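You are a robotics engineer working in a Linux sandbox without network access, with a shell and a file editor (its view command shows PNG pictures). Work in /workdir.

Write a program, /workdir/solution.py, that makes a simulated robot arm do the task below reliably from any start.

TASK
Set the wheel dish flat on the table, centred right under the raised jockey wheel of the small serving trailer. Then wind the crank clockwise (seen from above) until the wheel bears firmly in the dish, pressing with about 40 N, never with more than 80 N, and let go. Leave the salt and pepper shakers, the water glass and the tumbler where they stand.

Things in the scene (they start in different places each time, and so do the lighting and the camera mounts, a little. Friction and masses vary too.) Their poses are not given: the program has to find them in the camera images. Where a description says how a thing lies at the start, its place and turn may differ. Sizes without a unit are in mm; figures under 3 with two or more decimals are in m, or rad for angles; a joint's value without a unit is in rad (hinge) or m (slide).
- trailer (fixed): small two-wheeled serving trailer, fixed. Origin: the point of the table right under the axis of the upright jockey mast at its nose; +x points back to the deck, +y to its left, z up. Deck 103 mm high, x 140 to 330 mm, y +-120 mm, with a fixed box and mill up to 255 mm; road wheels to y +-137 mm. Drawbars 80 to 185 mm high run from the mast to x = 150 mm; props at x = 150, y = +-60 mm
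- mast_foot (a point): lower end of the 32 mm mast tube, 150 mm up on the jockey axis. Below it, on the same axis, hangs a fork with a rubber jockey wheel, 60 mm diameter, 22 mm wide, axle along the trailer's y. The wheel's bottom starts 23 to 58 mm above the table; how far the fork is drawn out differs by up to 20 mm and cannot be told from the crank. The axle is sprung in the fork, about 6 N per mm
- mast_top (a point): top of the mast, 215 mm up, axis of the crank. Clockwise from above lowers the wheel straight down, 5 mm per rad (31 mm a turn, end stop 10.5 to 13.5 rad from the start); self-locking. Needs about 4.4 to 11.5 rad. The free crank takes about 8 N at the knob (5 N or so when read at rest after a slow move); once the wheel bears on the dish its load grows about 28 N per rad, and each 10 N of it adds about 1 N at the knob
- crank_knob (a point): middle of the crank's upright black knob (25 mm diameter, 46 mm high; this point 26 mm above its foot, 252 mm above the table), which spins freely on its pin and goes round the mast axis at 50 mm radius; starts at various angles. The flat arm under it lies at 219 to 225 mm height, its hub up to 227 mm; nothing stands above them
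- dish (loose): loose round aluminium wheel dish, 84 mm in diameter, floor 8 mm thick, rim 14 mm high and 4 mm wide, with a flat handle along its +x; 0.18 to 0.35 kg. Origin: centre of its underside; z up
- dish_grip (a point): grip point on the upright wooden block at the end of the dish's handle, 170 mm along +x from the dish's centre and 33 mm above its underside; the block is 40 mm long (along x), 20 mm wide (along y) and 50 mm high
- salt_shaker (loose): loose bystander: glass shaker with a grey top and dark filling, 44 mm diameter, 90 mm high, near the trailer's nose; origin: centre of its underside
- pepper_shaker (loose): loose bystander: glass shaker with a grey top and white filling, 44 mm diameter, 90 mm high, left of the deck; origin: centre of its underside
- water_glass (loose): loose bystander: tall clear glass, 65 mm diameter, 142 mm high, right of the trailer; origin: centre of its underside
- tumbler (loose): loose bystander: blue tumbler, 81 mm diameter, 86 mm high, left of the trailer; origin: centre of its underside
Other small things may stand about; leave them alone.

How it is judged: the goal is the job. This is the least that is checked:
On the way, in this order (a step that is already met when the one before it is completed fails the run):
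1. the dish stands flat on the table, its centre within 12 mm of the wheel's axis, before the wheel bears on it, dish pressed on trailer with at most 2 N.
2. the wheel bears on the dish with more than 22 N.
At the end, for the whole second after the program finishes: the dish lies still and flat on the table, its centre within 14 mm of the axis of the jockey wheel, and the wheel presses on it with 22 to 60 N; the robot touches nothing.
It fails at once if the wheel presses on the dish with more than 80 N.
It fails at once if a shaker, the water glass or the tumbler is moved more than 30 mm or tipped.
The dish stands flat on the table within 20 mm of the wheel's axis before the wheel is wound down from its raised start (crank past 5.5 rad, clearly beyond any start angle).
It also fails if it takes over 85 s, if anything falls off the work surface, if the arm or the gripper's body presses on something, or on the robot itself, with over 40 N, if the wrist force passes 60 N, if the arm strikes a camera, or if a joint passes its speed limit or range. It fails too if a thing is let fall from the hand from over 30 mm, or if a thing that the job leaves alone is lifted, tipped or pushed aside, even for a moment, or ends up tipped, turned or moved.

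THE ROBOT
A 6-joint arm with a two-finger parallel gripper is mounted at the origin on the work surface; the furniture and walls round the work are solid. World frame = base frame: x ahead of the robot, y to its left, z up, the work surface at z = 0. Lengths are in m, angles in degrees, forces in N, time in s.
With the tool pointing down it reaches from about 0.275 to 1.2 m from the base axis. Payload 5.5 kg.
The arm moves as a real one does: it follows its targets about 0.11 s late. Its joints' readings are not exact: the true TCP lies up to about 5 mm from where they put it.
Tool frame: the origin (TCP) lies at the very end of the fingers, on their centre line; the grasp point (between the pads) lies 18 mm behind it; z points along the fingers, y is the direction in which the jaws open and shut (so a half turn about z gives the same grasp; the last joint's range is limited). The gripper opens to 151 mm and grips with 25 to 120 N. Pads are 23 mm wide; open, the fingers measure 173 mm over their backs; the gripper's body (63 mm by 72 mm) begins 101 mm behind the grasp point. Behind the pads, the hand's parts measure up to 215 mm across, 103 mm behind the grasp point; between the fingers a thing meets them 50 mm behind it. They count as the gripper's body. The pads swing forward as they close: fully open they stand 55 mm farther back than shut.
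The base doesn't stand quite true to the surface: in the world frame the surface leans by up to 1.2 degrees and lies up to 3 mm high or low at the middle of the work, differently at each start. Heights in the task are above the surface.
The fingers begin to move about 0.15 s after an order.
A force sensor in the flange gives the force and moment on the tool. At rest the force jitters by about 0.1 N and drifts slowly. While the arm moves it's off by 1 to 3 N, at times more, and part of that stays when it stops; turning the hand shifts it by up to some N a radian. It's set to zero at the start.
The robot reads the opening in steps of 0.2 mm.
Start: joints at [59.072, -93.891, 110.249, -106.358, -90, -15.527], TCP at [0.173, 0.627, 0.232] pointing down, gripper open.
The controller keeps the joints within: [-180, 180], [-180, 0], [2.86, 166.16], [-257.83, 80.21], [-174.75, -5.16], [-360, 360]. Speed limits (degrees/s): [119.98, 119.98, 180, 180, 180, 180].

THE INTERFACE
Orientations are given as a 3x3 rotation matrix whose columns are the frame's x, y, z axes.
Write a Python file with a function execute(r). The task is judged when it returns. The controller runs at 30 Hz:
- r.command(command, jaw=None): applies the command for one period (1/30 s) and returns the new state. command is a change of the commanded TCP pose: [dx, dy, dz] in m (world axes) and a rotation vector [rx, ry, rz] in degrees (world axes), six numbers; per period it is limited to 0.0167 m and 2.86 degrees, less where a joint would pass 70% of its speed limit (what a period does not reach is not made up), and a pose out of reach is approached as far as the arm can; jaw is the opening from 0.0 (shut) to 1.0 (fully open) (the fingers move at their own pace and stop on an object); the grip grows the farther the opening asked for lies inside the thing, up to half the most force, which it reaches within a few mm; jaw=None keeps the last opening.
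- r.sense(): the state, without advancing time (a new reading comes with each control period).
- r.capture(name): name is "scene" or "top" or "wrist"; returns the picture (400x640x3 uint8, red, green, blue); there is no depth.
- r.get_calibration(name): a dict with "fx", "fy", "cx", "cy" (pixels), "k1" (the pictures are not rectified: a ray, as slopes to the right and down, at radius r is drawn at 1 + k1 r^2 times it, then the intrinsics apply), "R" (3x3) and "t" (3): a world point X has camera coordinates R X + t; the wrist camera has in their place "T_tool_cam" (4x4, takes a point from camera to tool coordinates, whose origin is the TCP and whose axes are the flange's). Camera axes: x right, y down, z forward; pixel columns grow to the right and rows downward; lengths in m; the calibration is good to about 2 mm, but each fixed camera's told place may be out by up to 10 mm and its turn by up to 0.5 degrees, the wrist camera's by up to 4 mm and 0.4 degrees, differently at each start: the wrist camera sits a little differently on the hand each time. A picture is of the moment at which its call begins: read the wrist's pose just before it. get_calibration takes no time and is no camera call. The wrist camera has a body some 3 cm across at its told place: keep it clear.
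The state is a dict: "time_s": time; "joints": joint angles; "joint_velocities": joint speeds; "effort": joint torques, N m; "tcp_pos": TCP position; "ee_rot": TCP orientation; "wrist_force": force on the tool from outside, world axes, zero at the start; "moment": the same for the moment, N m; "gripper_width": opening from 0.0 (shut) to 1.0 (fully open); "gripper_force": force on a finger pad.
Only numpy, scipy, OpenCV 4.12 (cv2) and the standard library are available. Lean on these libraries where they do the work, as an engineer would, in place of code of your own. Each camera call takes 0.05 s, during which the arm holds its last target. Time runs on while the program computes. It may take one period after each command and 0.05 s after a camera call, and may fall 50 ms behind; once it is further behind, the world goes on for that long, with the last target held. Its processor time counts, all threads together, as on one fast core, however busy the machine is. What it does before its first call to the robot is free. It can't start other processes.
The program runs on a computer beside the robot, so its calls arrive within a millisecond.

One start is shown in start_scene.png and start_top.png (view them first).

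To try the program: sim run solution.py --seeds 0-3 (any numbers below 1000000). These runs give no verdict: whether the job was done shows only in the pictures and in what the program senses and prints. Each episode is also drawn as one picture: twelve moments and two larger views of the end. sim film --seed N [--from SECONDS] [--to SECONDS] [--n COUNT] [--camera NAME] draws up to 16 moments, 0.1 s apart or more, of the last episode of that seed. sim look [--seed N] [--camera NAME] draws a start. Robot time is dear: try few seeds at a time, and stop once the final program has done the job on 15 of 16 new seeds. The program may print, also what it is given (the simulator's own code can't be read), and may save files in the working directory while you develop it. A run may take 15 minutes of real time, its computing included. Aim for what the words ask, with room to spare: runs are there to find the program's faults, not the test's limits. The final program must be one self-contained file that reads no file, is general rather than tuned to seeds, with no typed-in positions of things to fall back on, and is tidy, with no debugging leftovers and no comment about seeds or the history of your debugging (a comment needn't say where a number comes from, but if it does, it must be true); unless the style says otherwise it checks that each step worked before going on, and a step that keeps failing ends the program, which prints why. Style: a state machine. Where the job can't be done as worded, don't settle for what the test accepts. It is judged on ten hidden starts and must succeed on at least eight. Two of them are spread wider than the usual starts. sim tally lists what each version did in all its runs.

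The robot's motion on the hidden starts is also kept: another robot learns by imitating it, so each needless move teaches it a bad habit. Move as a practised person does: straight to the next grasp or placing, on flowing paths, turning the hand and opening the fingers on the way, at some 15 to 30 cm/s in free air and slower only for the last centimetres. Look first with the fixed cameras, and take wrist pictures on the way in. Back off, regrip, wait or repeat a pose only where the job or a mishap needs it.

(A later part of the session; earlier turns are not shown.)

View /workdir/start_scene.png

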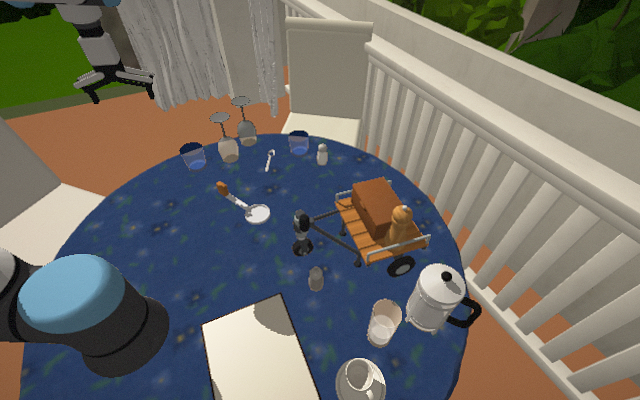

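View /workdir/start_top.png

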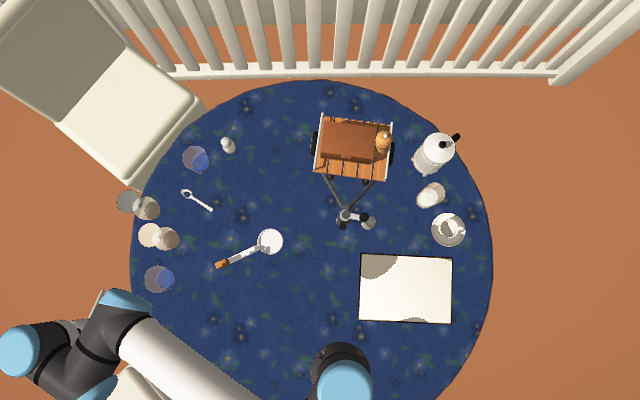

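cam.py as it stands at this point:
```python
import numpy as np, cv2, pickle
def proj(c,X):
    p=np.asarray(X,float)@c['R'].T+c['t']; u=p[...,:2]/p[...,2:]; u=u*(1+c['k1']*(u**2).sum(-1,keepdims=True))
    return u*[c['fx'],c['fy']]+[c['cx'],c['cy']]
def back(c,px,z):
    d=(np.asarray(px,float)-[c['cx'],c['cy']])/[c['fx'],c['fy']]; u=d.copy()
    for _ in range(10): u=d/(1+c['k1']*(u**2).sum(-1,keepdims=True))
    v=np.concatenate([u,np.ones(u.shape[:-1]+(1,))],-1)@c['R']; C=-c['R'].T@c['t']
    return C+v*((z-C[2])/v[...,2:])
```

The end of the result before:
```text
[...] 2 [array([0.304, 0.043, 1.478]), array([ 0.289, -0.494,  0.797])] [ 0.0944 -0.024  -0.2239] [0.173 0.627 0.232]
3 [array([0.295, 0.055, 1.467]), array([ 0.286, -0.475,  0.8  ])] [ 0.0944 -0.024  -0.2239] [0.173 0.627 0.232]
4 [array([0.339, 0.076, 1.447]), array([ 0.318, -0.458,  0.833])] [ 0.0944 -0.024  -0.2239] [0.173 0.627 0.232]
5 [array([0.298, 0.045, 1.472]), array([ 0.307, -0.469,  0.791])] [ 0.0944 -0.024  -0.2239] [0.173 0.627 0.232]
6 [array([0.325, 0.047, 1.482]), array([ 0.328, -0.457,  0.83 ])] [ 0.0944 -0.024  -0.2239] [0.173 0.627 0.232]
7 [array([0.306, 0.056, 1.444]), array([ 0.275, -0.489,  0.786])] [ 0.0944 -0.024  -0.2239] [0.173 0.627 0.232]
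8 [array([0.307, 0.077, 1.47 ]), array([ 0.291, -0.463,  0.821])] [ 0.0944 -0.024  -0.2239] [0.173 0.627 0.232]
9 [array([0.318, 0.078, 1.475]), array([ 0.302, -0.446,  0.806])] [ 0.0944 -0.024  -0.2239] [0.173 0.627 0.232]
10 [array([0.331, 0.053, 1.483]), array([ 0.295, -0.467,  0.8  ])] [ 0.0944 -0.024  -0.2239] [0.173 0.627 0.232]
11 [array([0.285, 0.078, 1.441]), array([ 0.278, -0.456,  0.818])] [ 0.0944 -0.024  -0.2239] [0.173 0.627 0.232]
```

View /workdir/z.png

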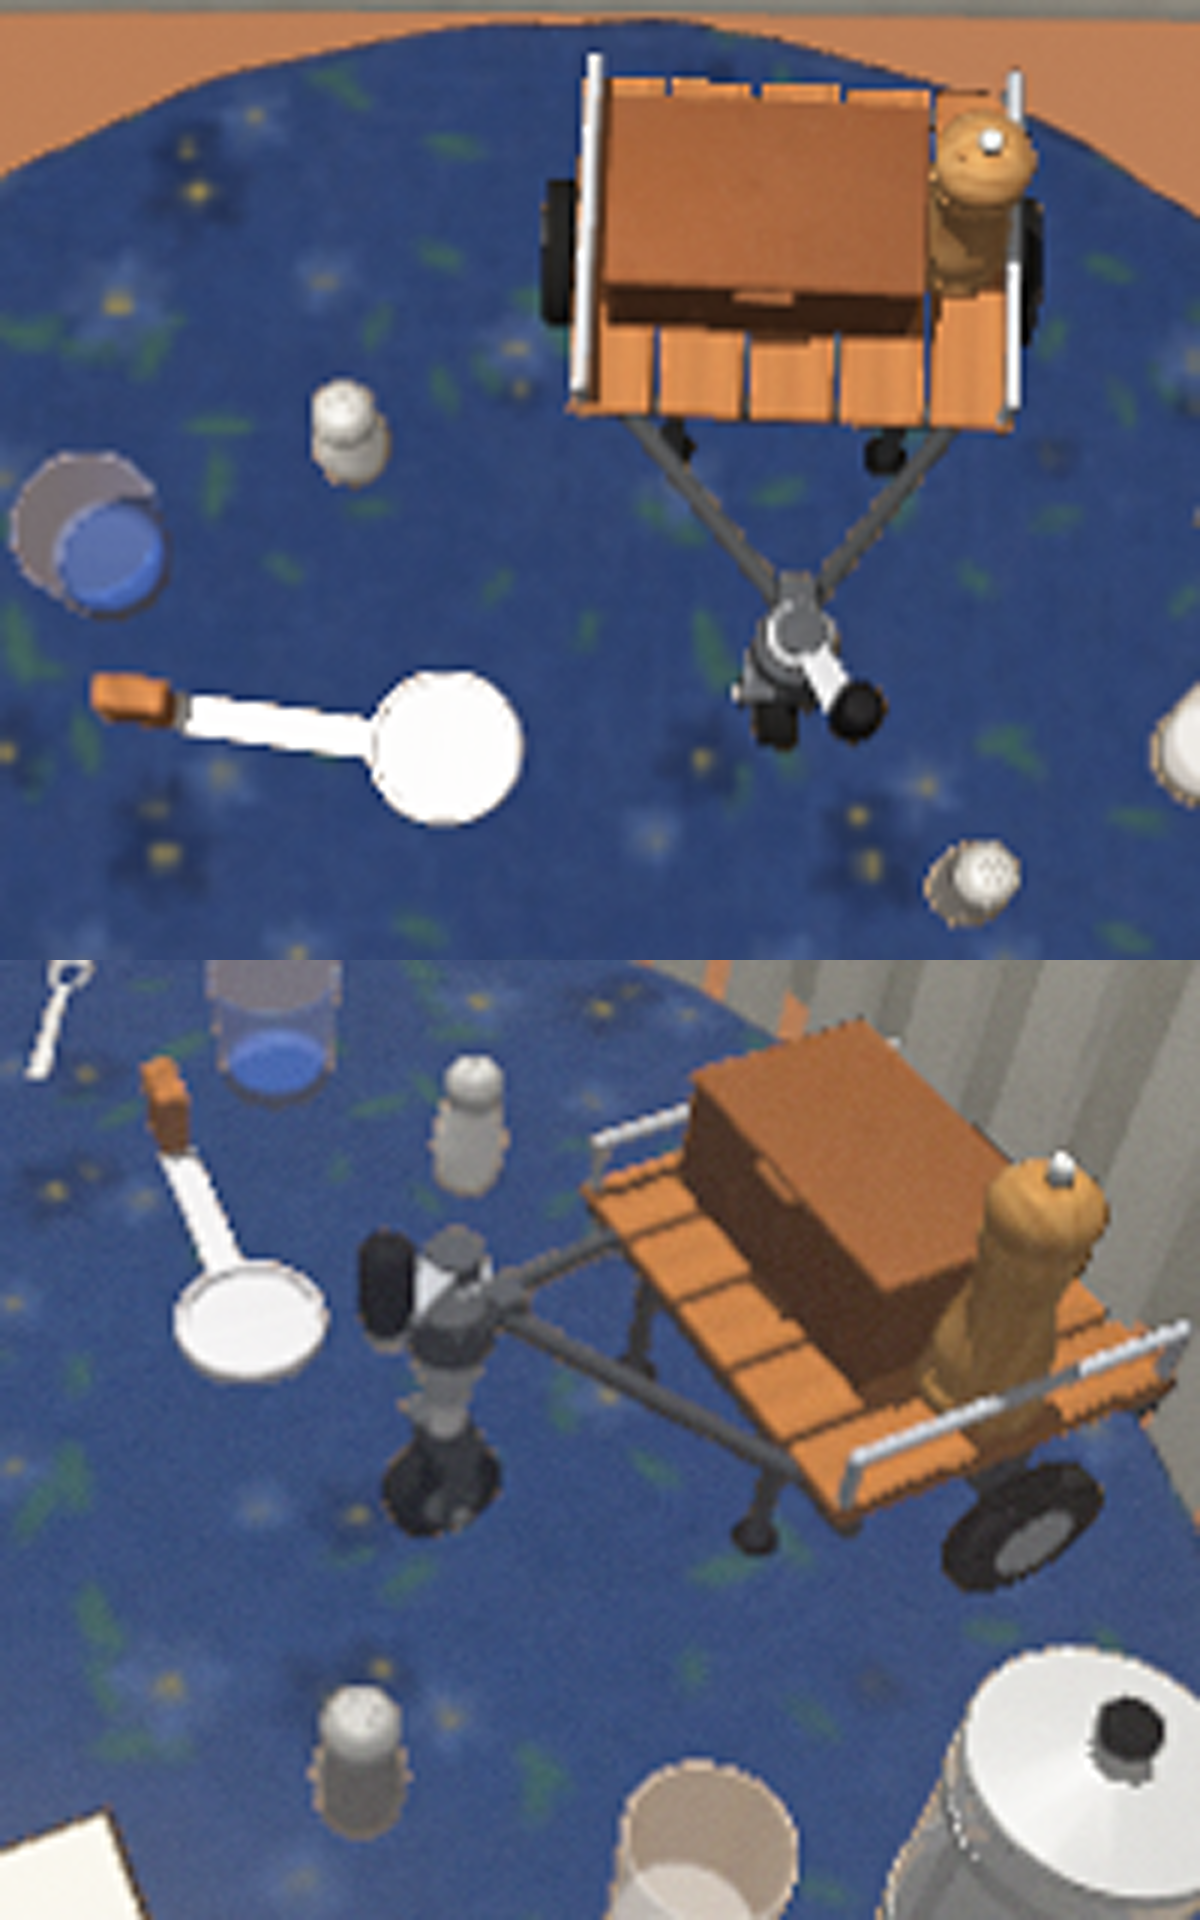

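```bash
cd /workdir; python3 -c "
from cam import *
d=pickle.load(open('d/s0.pkl','rb'))
T=lambda x,y,z: back(d['c_top'],[220+(x+.5)/6-.5,80+(y+.5)/6-.5],z).round(4)
S=lambda x,y,z: back(d['c_scene'],[270+(x+.5)/6-.5,150+(y-960+.5)/6-.5],z).round(4)
print('dish',T(446,747,.012),S(251,1318,.012))
print('block',T(124,696,.058),S(160,1078,.058))
print('hub',T(801,629,.227),S(457,1249,.227))
print('knob',T(858,711,.265),S(386,1283,.249))
print('deck',T(570,410,.103),T(1010,432,.103),S(583,1187,.103),S(838,1522,.103))
print('bar',T(635,418,.09),T(945,432,.09),T(770,595,.175),T(825,595,.175))
print('salt',T(985,873,.085),S(360,1715,.085))
"
```

```text
dish [0.5666 0.1609 0.012 ] [0.5622 0.1705 0.012 ]
block [0.5869 0.3316 0.058 ] [0.5815 0.3371 0.058 ]
hub [ 0.5869 -0.0206  0.227 ] [ 0.5847 -0.0168  0.227 ]
knob [ 0.5406 -0.0433  0.265 ] [ 0.5389 -0.0384  0.249 ]
deck [0.7321 0.0911 0.103 ] [ 0.7196 -0.1416  0.103 ] [0.7291 0.0958 0.103 ] [ 0.7137 -0.1437  0.103 ]
bar [0.7315 0.0566 0.09  ] [ 0.7234 -0.1088  0.09  ] [ 0.6152 -0.0092  0.175 ] [ 0.6151 -0.0363  0.175 ]
salt [ 0.4876 -0.1242  0.085 ] [ 0.4814 -0.1225  0.085 ]
```

```bash
cd /workdir; cat > ex1.py <<'E'
import numpy as np, pickle
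from scipy.spatial.transform import Rotation as Ro
def Rd(a): return np.array([[np.cos(a),np.sin(a),0],[np.sin(a),-np.cos(a),0],[0,0,-1.]])
def execute(r):
    L=[];P=[]; s=r.sense(); st={'p':s['tcp_pos'].copy(),'R':s['ee_rot'].copy(),'tag':''}
    def step(p,R=None,jaw=None):
        R=st['R'] if R is None else R
        s=r.command(np.r_[p-st['p'],Ro.from_matrix(R@st['R'].T).as_rotvec(degrees=True)],jaw); st['p']=np.array(p,float); st['R']=R
        L.append(dict(s,cmd=st['p'],tag=st['tag'])); return s
    def move(p,a,T,jaw=None):
        p0=st['p'];R0=st['R'];w=Ro.from_matrix(Rd(a)@R0.T).as_rotvec();n=int(T*30)
        for i in range(1,n+1):
            u=i/n;u=u**3*(10-15*u+6*u*u); step(p0+(np.array(p)-p0)*u,Ro.from_rotvec(w*u).as_matrix()@R0,jaw)
    def hold(n,jaw=None):
        for i in range(n): s=step(st['p'],None,jaw)
        return s
    def pic(*names):
        for n in names:
            s=r.sense(); P.append((st['tag'],n,s,r.capture(n)))
    try:
        D=np.array([.5645,.165]);B=np.array([.5845,.334]);M=np.array([.586,-.019]);K=np.array([.540,-.041])
        a=np.arctan2(*(B-D)[::-1])
        st['tag']='app'
        move([.50,.33,.27],a,1.8,.4);hold(5);pic('wrist')
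        move([*B,.15],a,1.);hold(5);pic('wrist')
        move([*B,.08],a,.7);hold(5);pic('wrist')
        move([*B,.018],a,.9);hold(5);pic('wrist')
        st['tag']='close';hold(30,0.);pic('wrist','top','scene')
        st['tag']='lift';move([*B,.038],a,.7);hold(10);pic('wrist','top','scene')
        G=M+B-D; E=G+.085*np.array([np.cos(a),np.sin(a)])
        st['tag']='carry';move([*E,.038],a,1.)
        st['tag']='down'
        f0=hold(8)['wrist_force'][2]
        for i in range(80):
            s=step(st['p']-[0,0,.0004])
            if s['wrist_force'][2]>f0+5:break
        z=s['tcp_pos'][2];hold(5)
        st['tag']='slide';move([*E,z+.003],a,.3);move([*G,z+.003],a,1.2);hold(5);pic('wrist','top','scene')
        move([*G,z+.0005],a,.3)
        st['tag']='open';hold(20,.4);pic('top','scene')
        st['tag']='up';move([*G,.20],a,1.);pic('wrist');move([G[0],G[1]-.05,.36],a,1.);hold(5);pic('wrist','top','scene')
        move([K[0],K[1]+.05,.34],a,.8);hold(5);pic('wrist')
        move([*K,.31],a,.6);hold(5);pic('wrist')
        move([*K,.242],a,.9);hold(5);pic('wrist')
        st['tag']='knob';f0=r.sense()['wrist_force'].copy()
        for i in range(35):
            f=r.sense()['wrist_force']-f0; step(st['p']+np.clip(f*[1,1,0]*3e-5,-.001,.001),None,0.)
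        pic('wrist','scene')
        st['tag']='crank'
        th=np.arctan2(*(st['p'][:2]-M)[::-1]); off=st['p']-np.r_[M+.05*np.array([np.cos(th),np.sin(th)]),0]; tot=0; ft=[]
        i=0
        while tot<11:
            i+=1; w=min(1.2,i*.08); th-=w/30; tot+=w/30
            s=r.sense(); f=s['wrist_force']-f0; an=np.arctan2(*(s['tcp_pos'][:2]-M)[::-1]); e=np.array([np.cos(an),np.sin(an),0]); t=np.array([e[1],-e[0],0])
            off=off+e*np.clip(f@e*2e-5,-.0005,.0005)+[0,0,f[2]*1e-5]
            step(np.r_[M+.05*np.array([np.cos(th),np.sin(th)]),0]+off); ft.append(-f@t)
            if tot>3 and np.mean(ft[-5:])>np.median(ft[20:70])+5.5:break
        st['tag']='rest';hold(20);pic('wrist','scene')
        st['tag']='rel';hold(20,.4);move(st['p']+[0,0,.07],a,.7);hold(5);pic('wrist','scene','top')
    finally:
        pickle.dump((L,P,{n:r.get_calibration(n) for n in('top','scene','wrist')}),open('/workdir/d/ex1.pkl','wb'))
E
sim run ex1.py --seeds 0; python3 -c "import matplotlib; print(matplotlib.__version__)"
python3 -c "
from cam import *
L,P,C=pickle.load(open('d/ex1.pkl','rb'))
W=[p[3] for p in P if p[1]=='wrist']; print(len(W))
while len(W)%3: W.append(W[0]*0)
cv2.imwrite('z.png',np.vstack([np.hstack(W[i:i+3]) for i in range(0,len(W),3)])[:,:,::-1])
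"
```

View /workdir/z.png

```text
seed 0: stopped at 4.75 s: the arm or the gripper's body pressed on something with over 40 N (gripper body on tumbler_c6) (4.75 s)
  peaks (forces smoothed over 0.04 s; joint_speed as a share of its limit): {'wrist_N': 46.44, 'joint_speed': 0.38}
seed 0 drawn, picture: /workdir/pics/film_24_0.png
1 run
Traceback (most recent call last):
  File "<string>", line 1, in <module>
    import matplotlib; print(matplotlib.__version__)
    ^^^^^^^^^^^^^^^^^
ModuleNotFoundError: No module named 'matplotlib'
Traceback (most recent call last):
  File "<string>", line 3, in <module>
    L,P,C=pickle.load(open('d/ex1.pkl','rb'))
                      ~~~~^^^^^^^^^^^^^^^^^^
FileNotFoundError: [Errno 2] No such file or directory: 'd/ex1.pkl'
```

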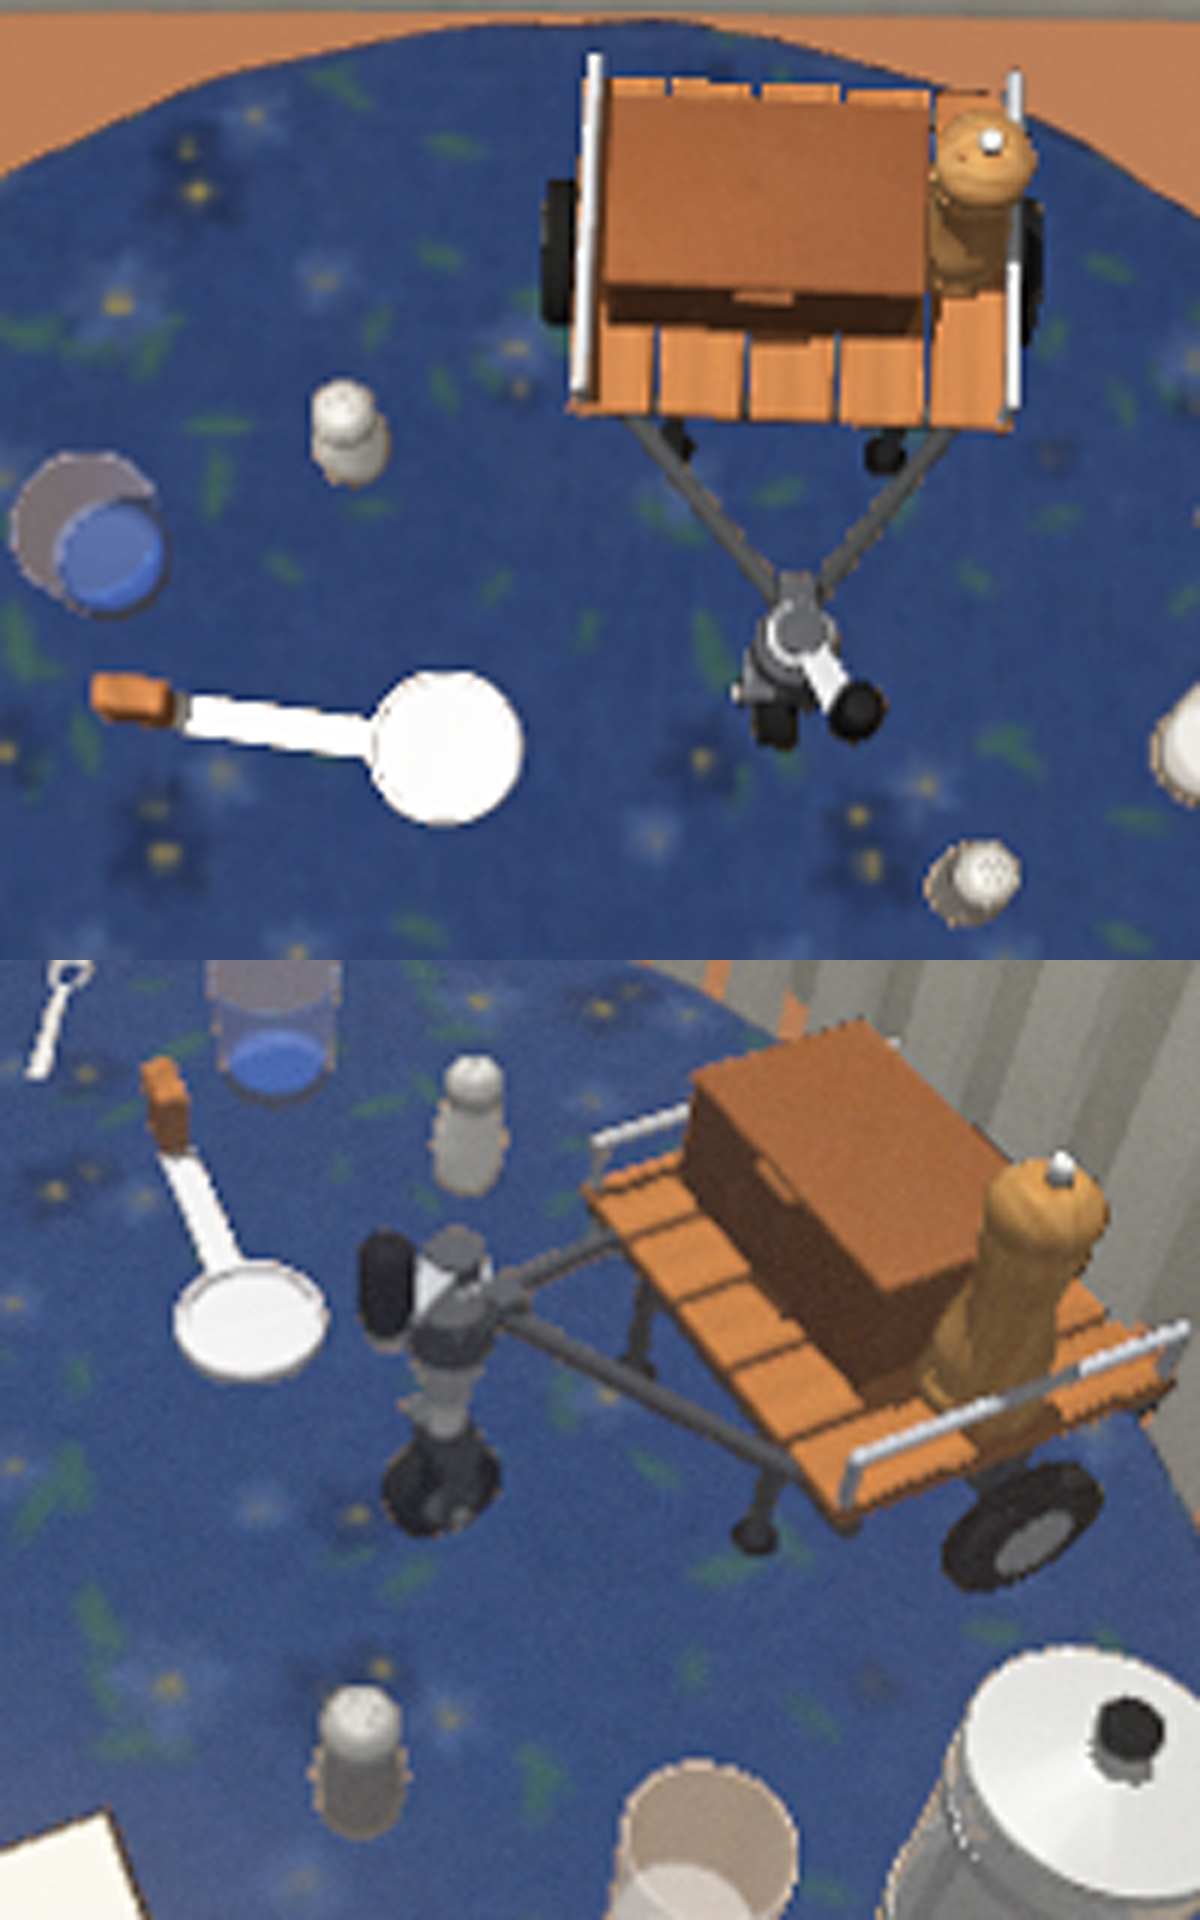

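View /workdir/pics/film_24_0.png

```bash
cd /workdir; python3 -c "
from cam import *
d=pickle.load(open('d/s0.pkl','rb'))
T=lambda x,y,z: back(d['c_top'],[220+(x+.5)/6-.5,80+(y+.5)/6-.5],z).round(4)
print(T(110,555,.005),T(85,522,.086),T(345,412,.085))"; sim film --seed 0 --from 4.4 --to 4.8 --n 4 --camera wrist
```

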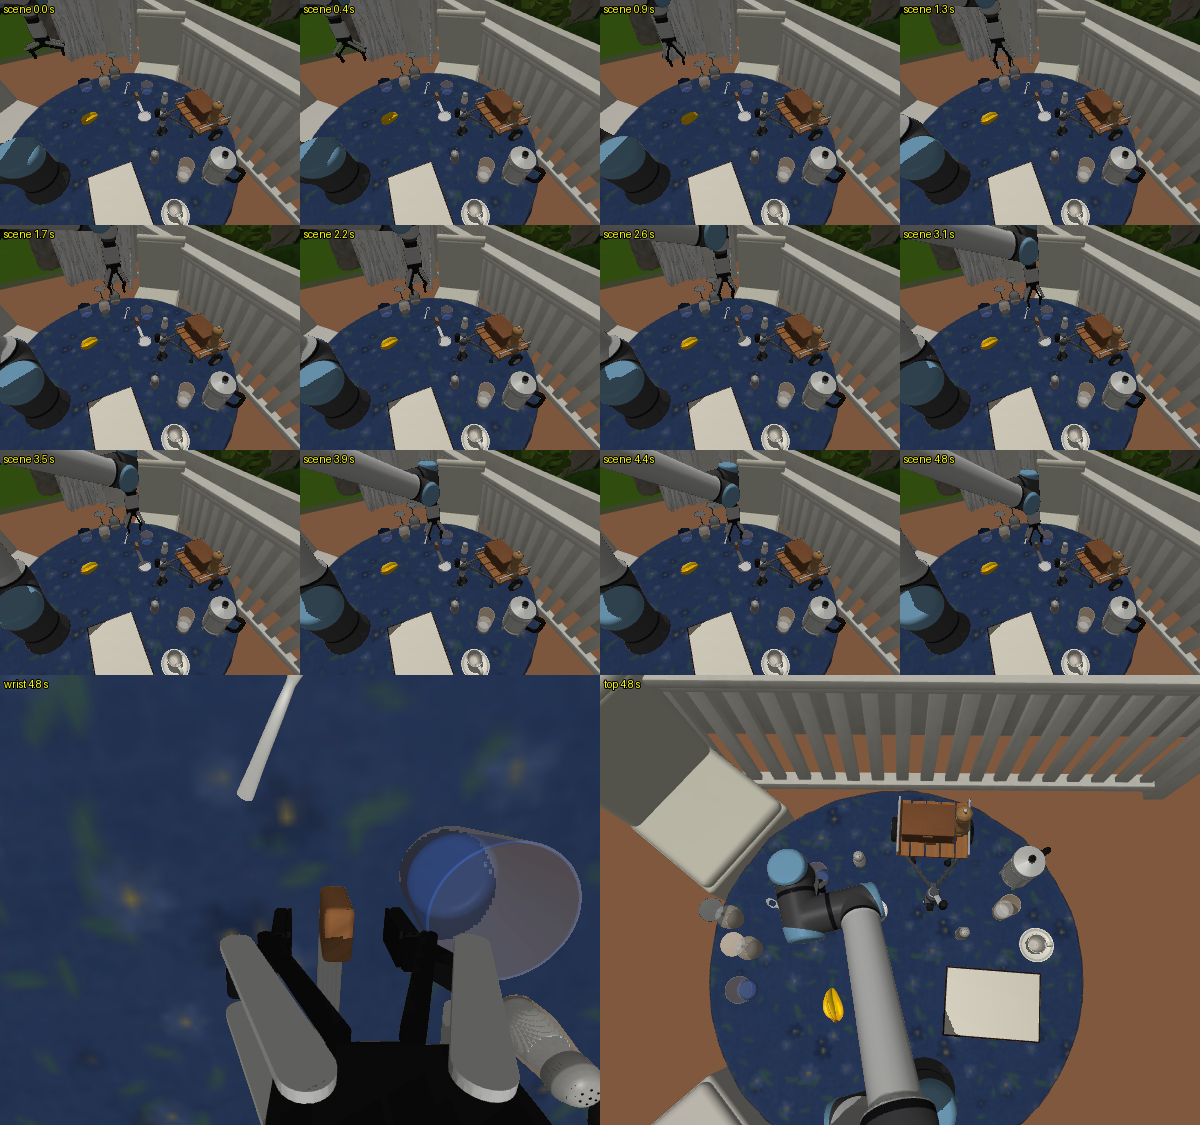

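```text
[0.6778 0.3524 0.005 ] [0.6763 0.3505 0.086 ] [0.7369 0.2124 0.085 ]
picture: /workdir/pics/part_0_0.png
```

```bash
cd /workdir; (for s in $(seq 16 79); do p=$(sim look --seed $s --camera top | awk '{print $2}'); mv $p d/top_$s.png;  p=$(sim look --seed $s --camera scene | awk '{print $2}'); mv $p d/scene_$s.png; done) ; python3 -c "
import cv2,numpy as np
o=[]
for n,s in [('top',0),('top',6),('top',14),('scene',0),('scene',10),('scene',14)]:
    im=cv2.imread(f'd/{n}_{s}.png').astype(np.float32)
    f=(im[...,0]-im[...,2])/(im.max(-1)+10)
    x=np.clip(f*400+30,0,255).astype(np.uint8)
    x=x[70:330,120:500] if n=='top' else x[100:360,130:510]
    o.append(cv2.resize(cv2.applyColorMap(x,cv2.COLORMAP_TURBO),None,fx=1.6,fy=1.6))
cv2.imwrite('z.png',np.vstack([np.hstack(o[:3]),np.hstack(o[3:])]))
ims=[cv2.imread(f'd/top_{s}.png')[60:330,130:450] for s in range(16,52)]
cv2.imwrite('z2.png',np.vstack([np.hstack(ims[i*6:i*6+6]) for i in range(6)]))
"
```

View /workdir/z.png

View /workdir/z2.png

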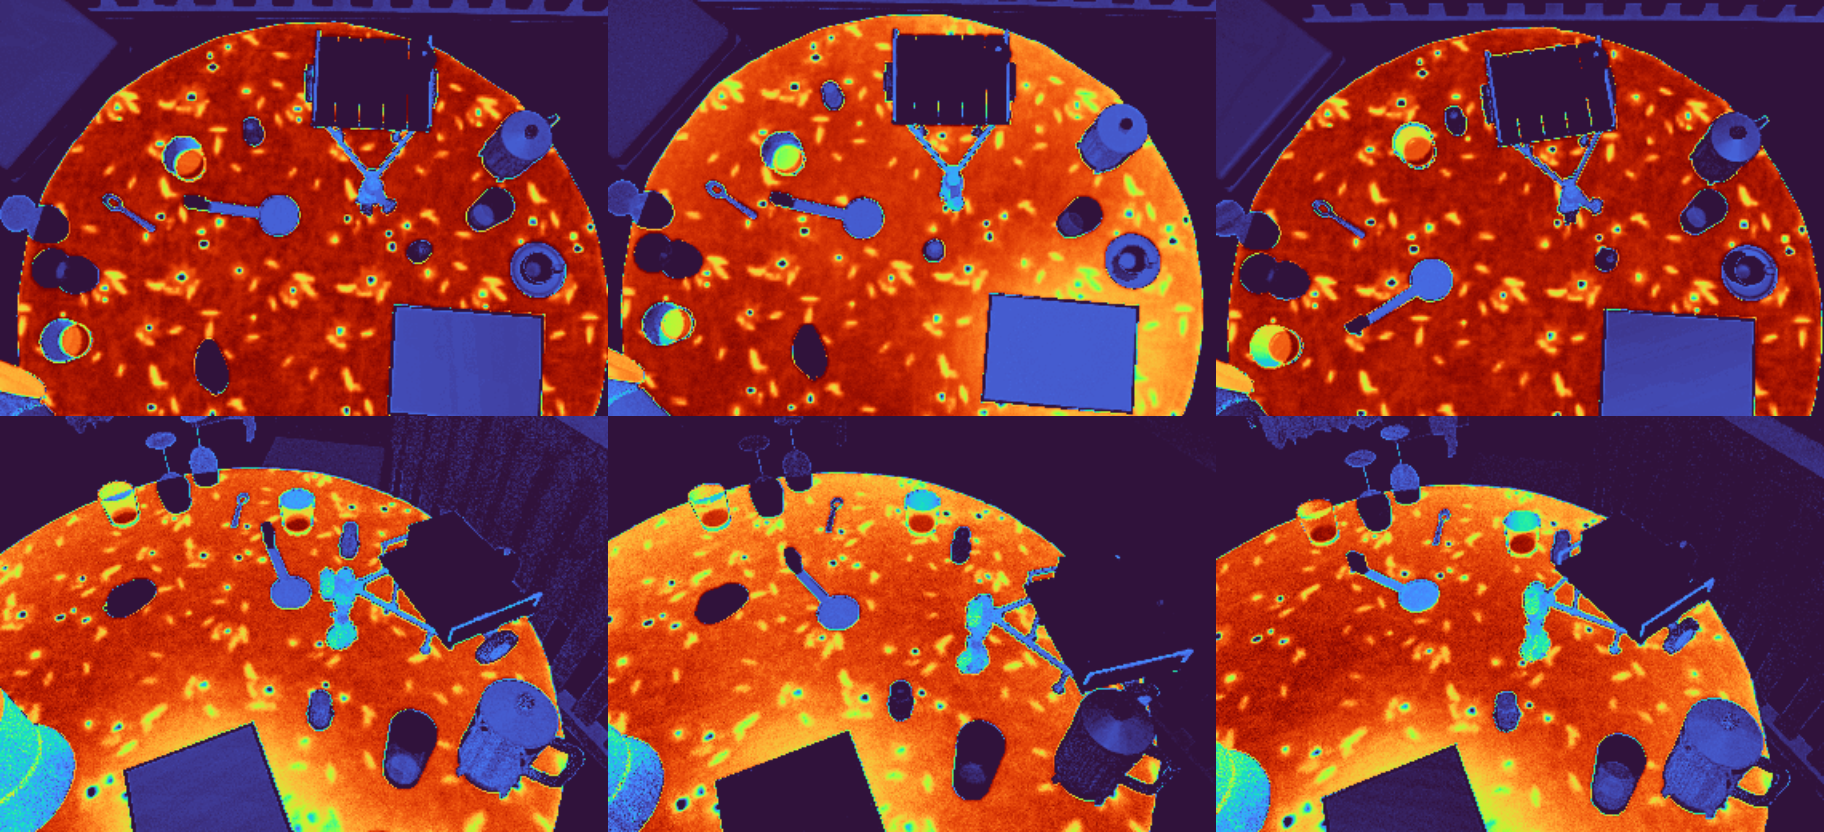

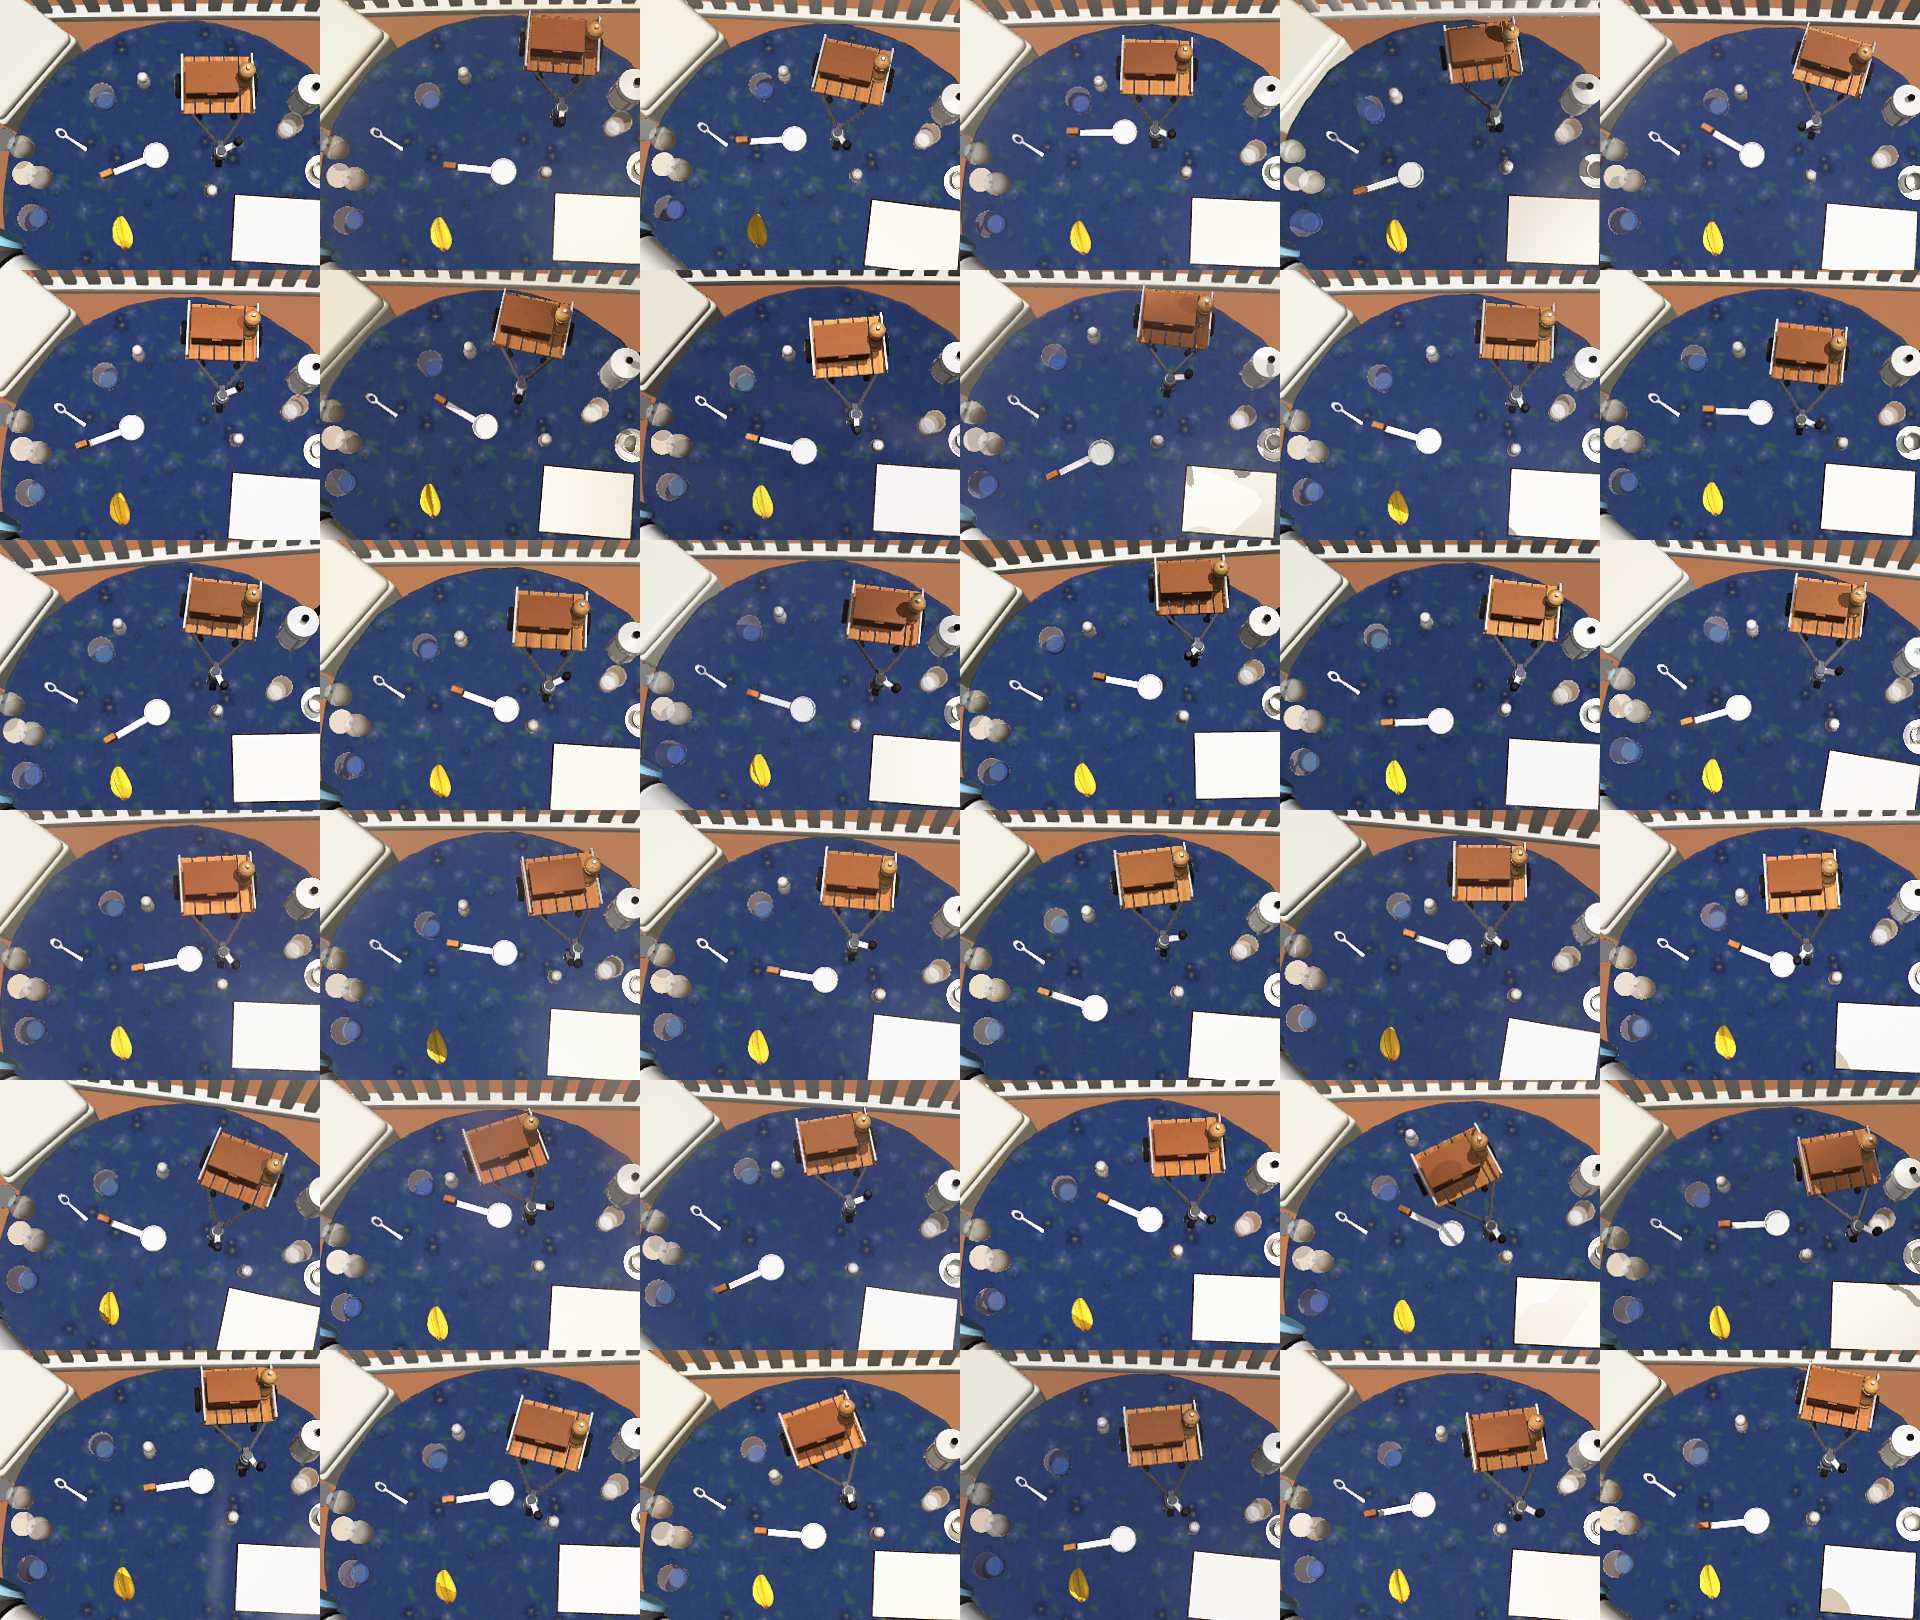

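```bash
cd /workdir; python3 - <<'E'
s=open('ex1.py').read()
s=s.replace("a=np.arctan2(*(B-D)[::-1])","h=np.arctan2(*(B-D)[::-1]);a=h+np.pi/2")
s=s.replace("move([.50,.33,.27],a,1.8,.4)","move([.52,.36,.24],a,2.3,.4)")
s=s.replace("np.array([np.cos(a),np.sin(a)])","np.array([np.cos(h),np.sin(h)])")
s=s.replace(".018],a",".024],a").replace(".038],a",".044],a")
s=s.replace("        for n in names:\n            s=r.sense(); P.append((st['tag'],n,s,r.capture(n)))","        for n in names:\n            s=r.sense(); P.append((st['tag'],n,s,r.capture(n)))\n        save()\n    def save(): pickle.dump((L,P,{n:r.get_calibration(n) for n in('top','scene','wrist')}),open('/workdir/d/ex1.pkl','wb'))")
s=s.replace("ft.append(-f@t)","ft.append(-f@t)\n            if np.linalg.norm(f)>35:break")
open('ex1.py','w').write(s)
E
sim run ex1.py --seeds 0
python3 -c "
from cam import *
L,P,C=pickle.load(open('d/ex1.pkl','rb'))
W=[p[3] for p in P if p[1]=='wrist']; print(len(W))
while len(W)%3: W.append(W[0]*0)
cv2.imwrite('z.png',np.vstack([np.hstack(W[i:i+3]) for i in range(0,len(W),3)])[:,:,::-1])
"
```

View /workdir/z.png

```text
seed 0: ran (30.3 s, 0.08 s of it while the program computed)
  peaks (forces smoothed over 0.04 s; joint_speed as a share of its limit): {'wrist_N': 21.09, 'joint_speed': 0.63}
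seed 0 drawn, picture: /workdir/pics/film_25_0.png
1 run
15
```

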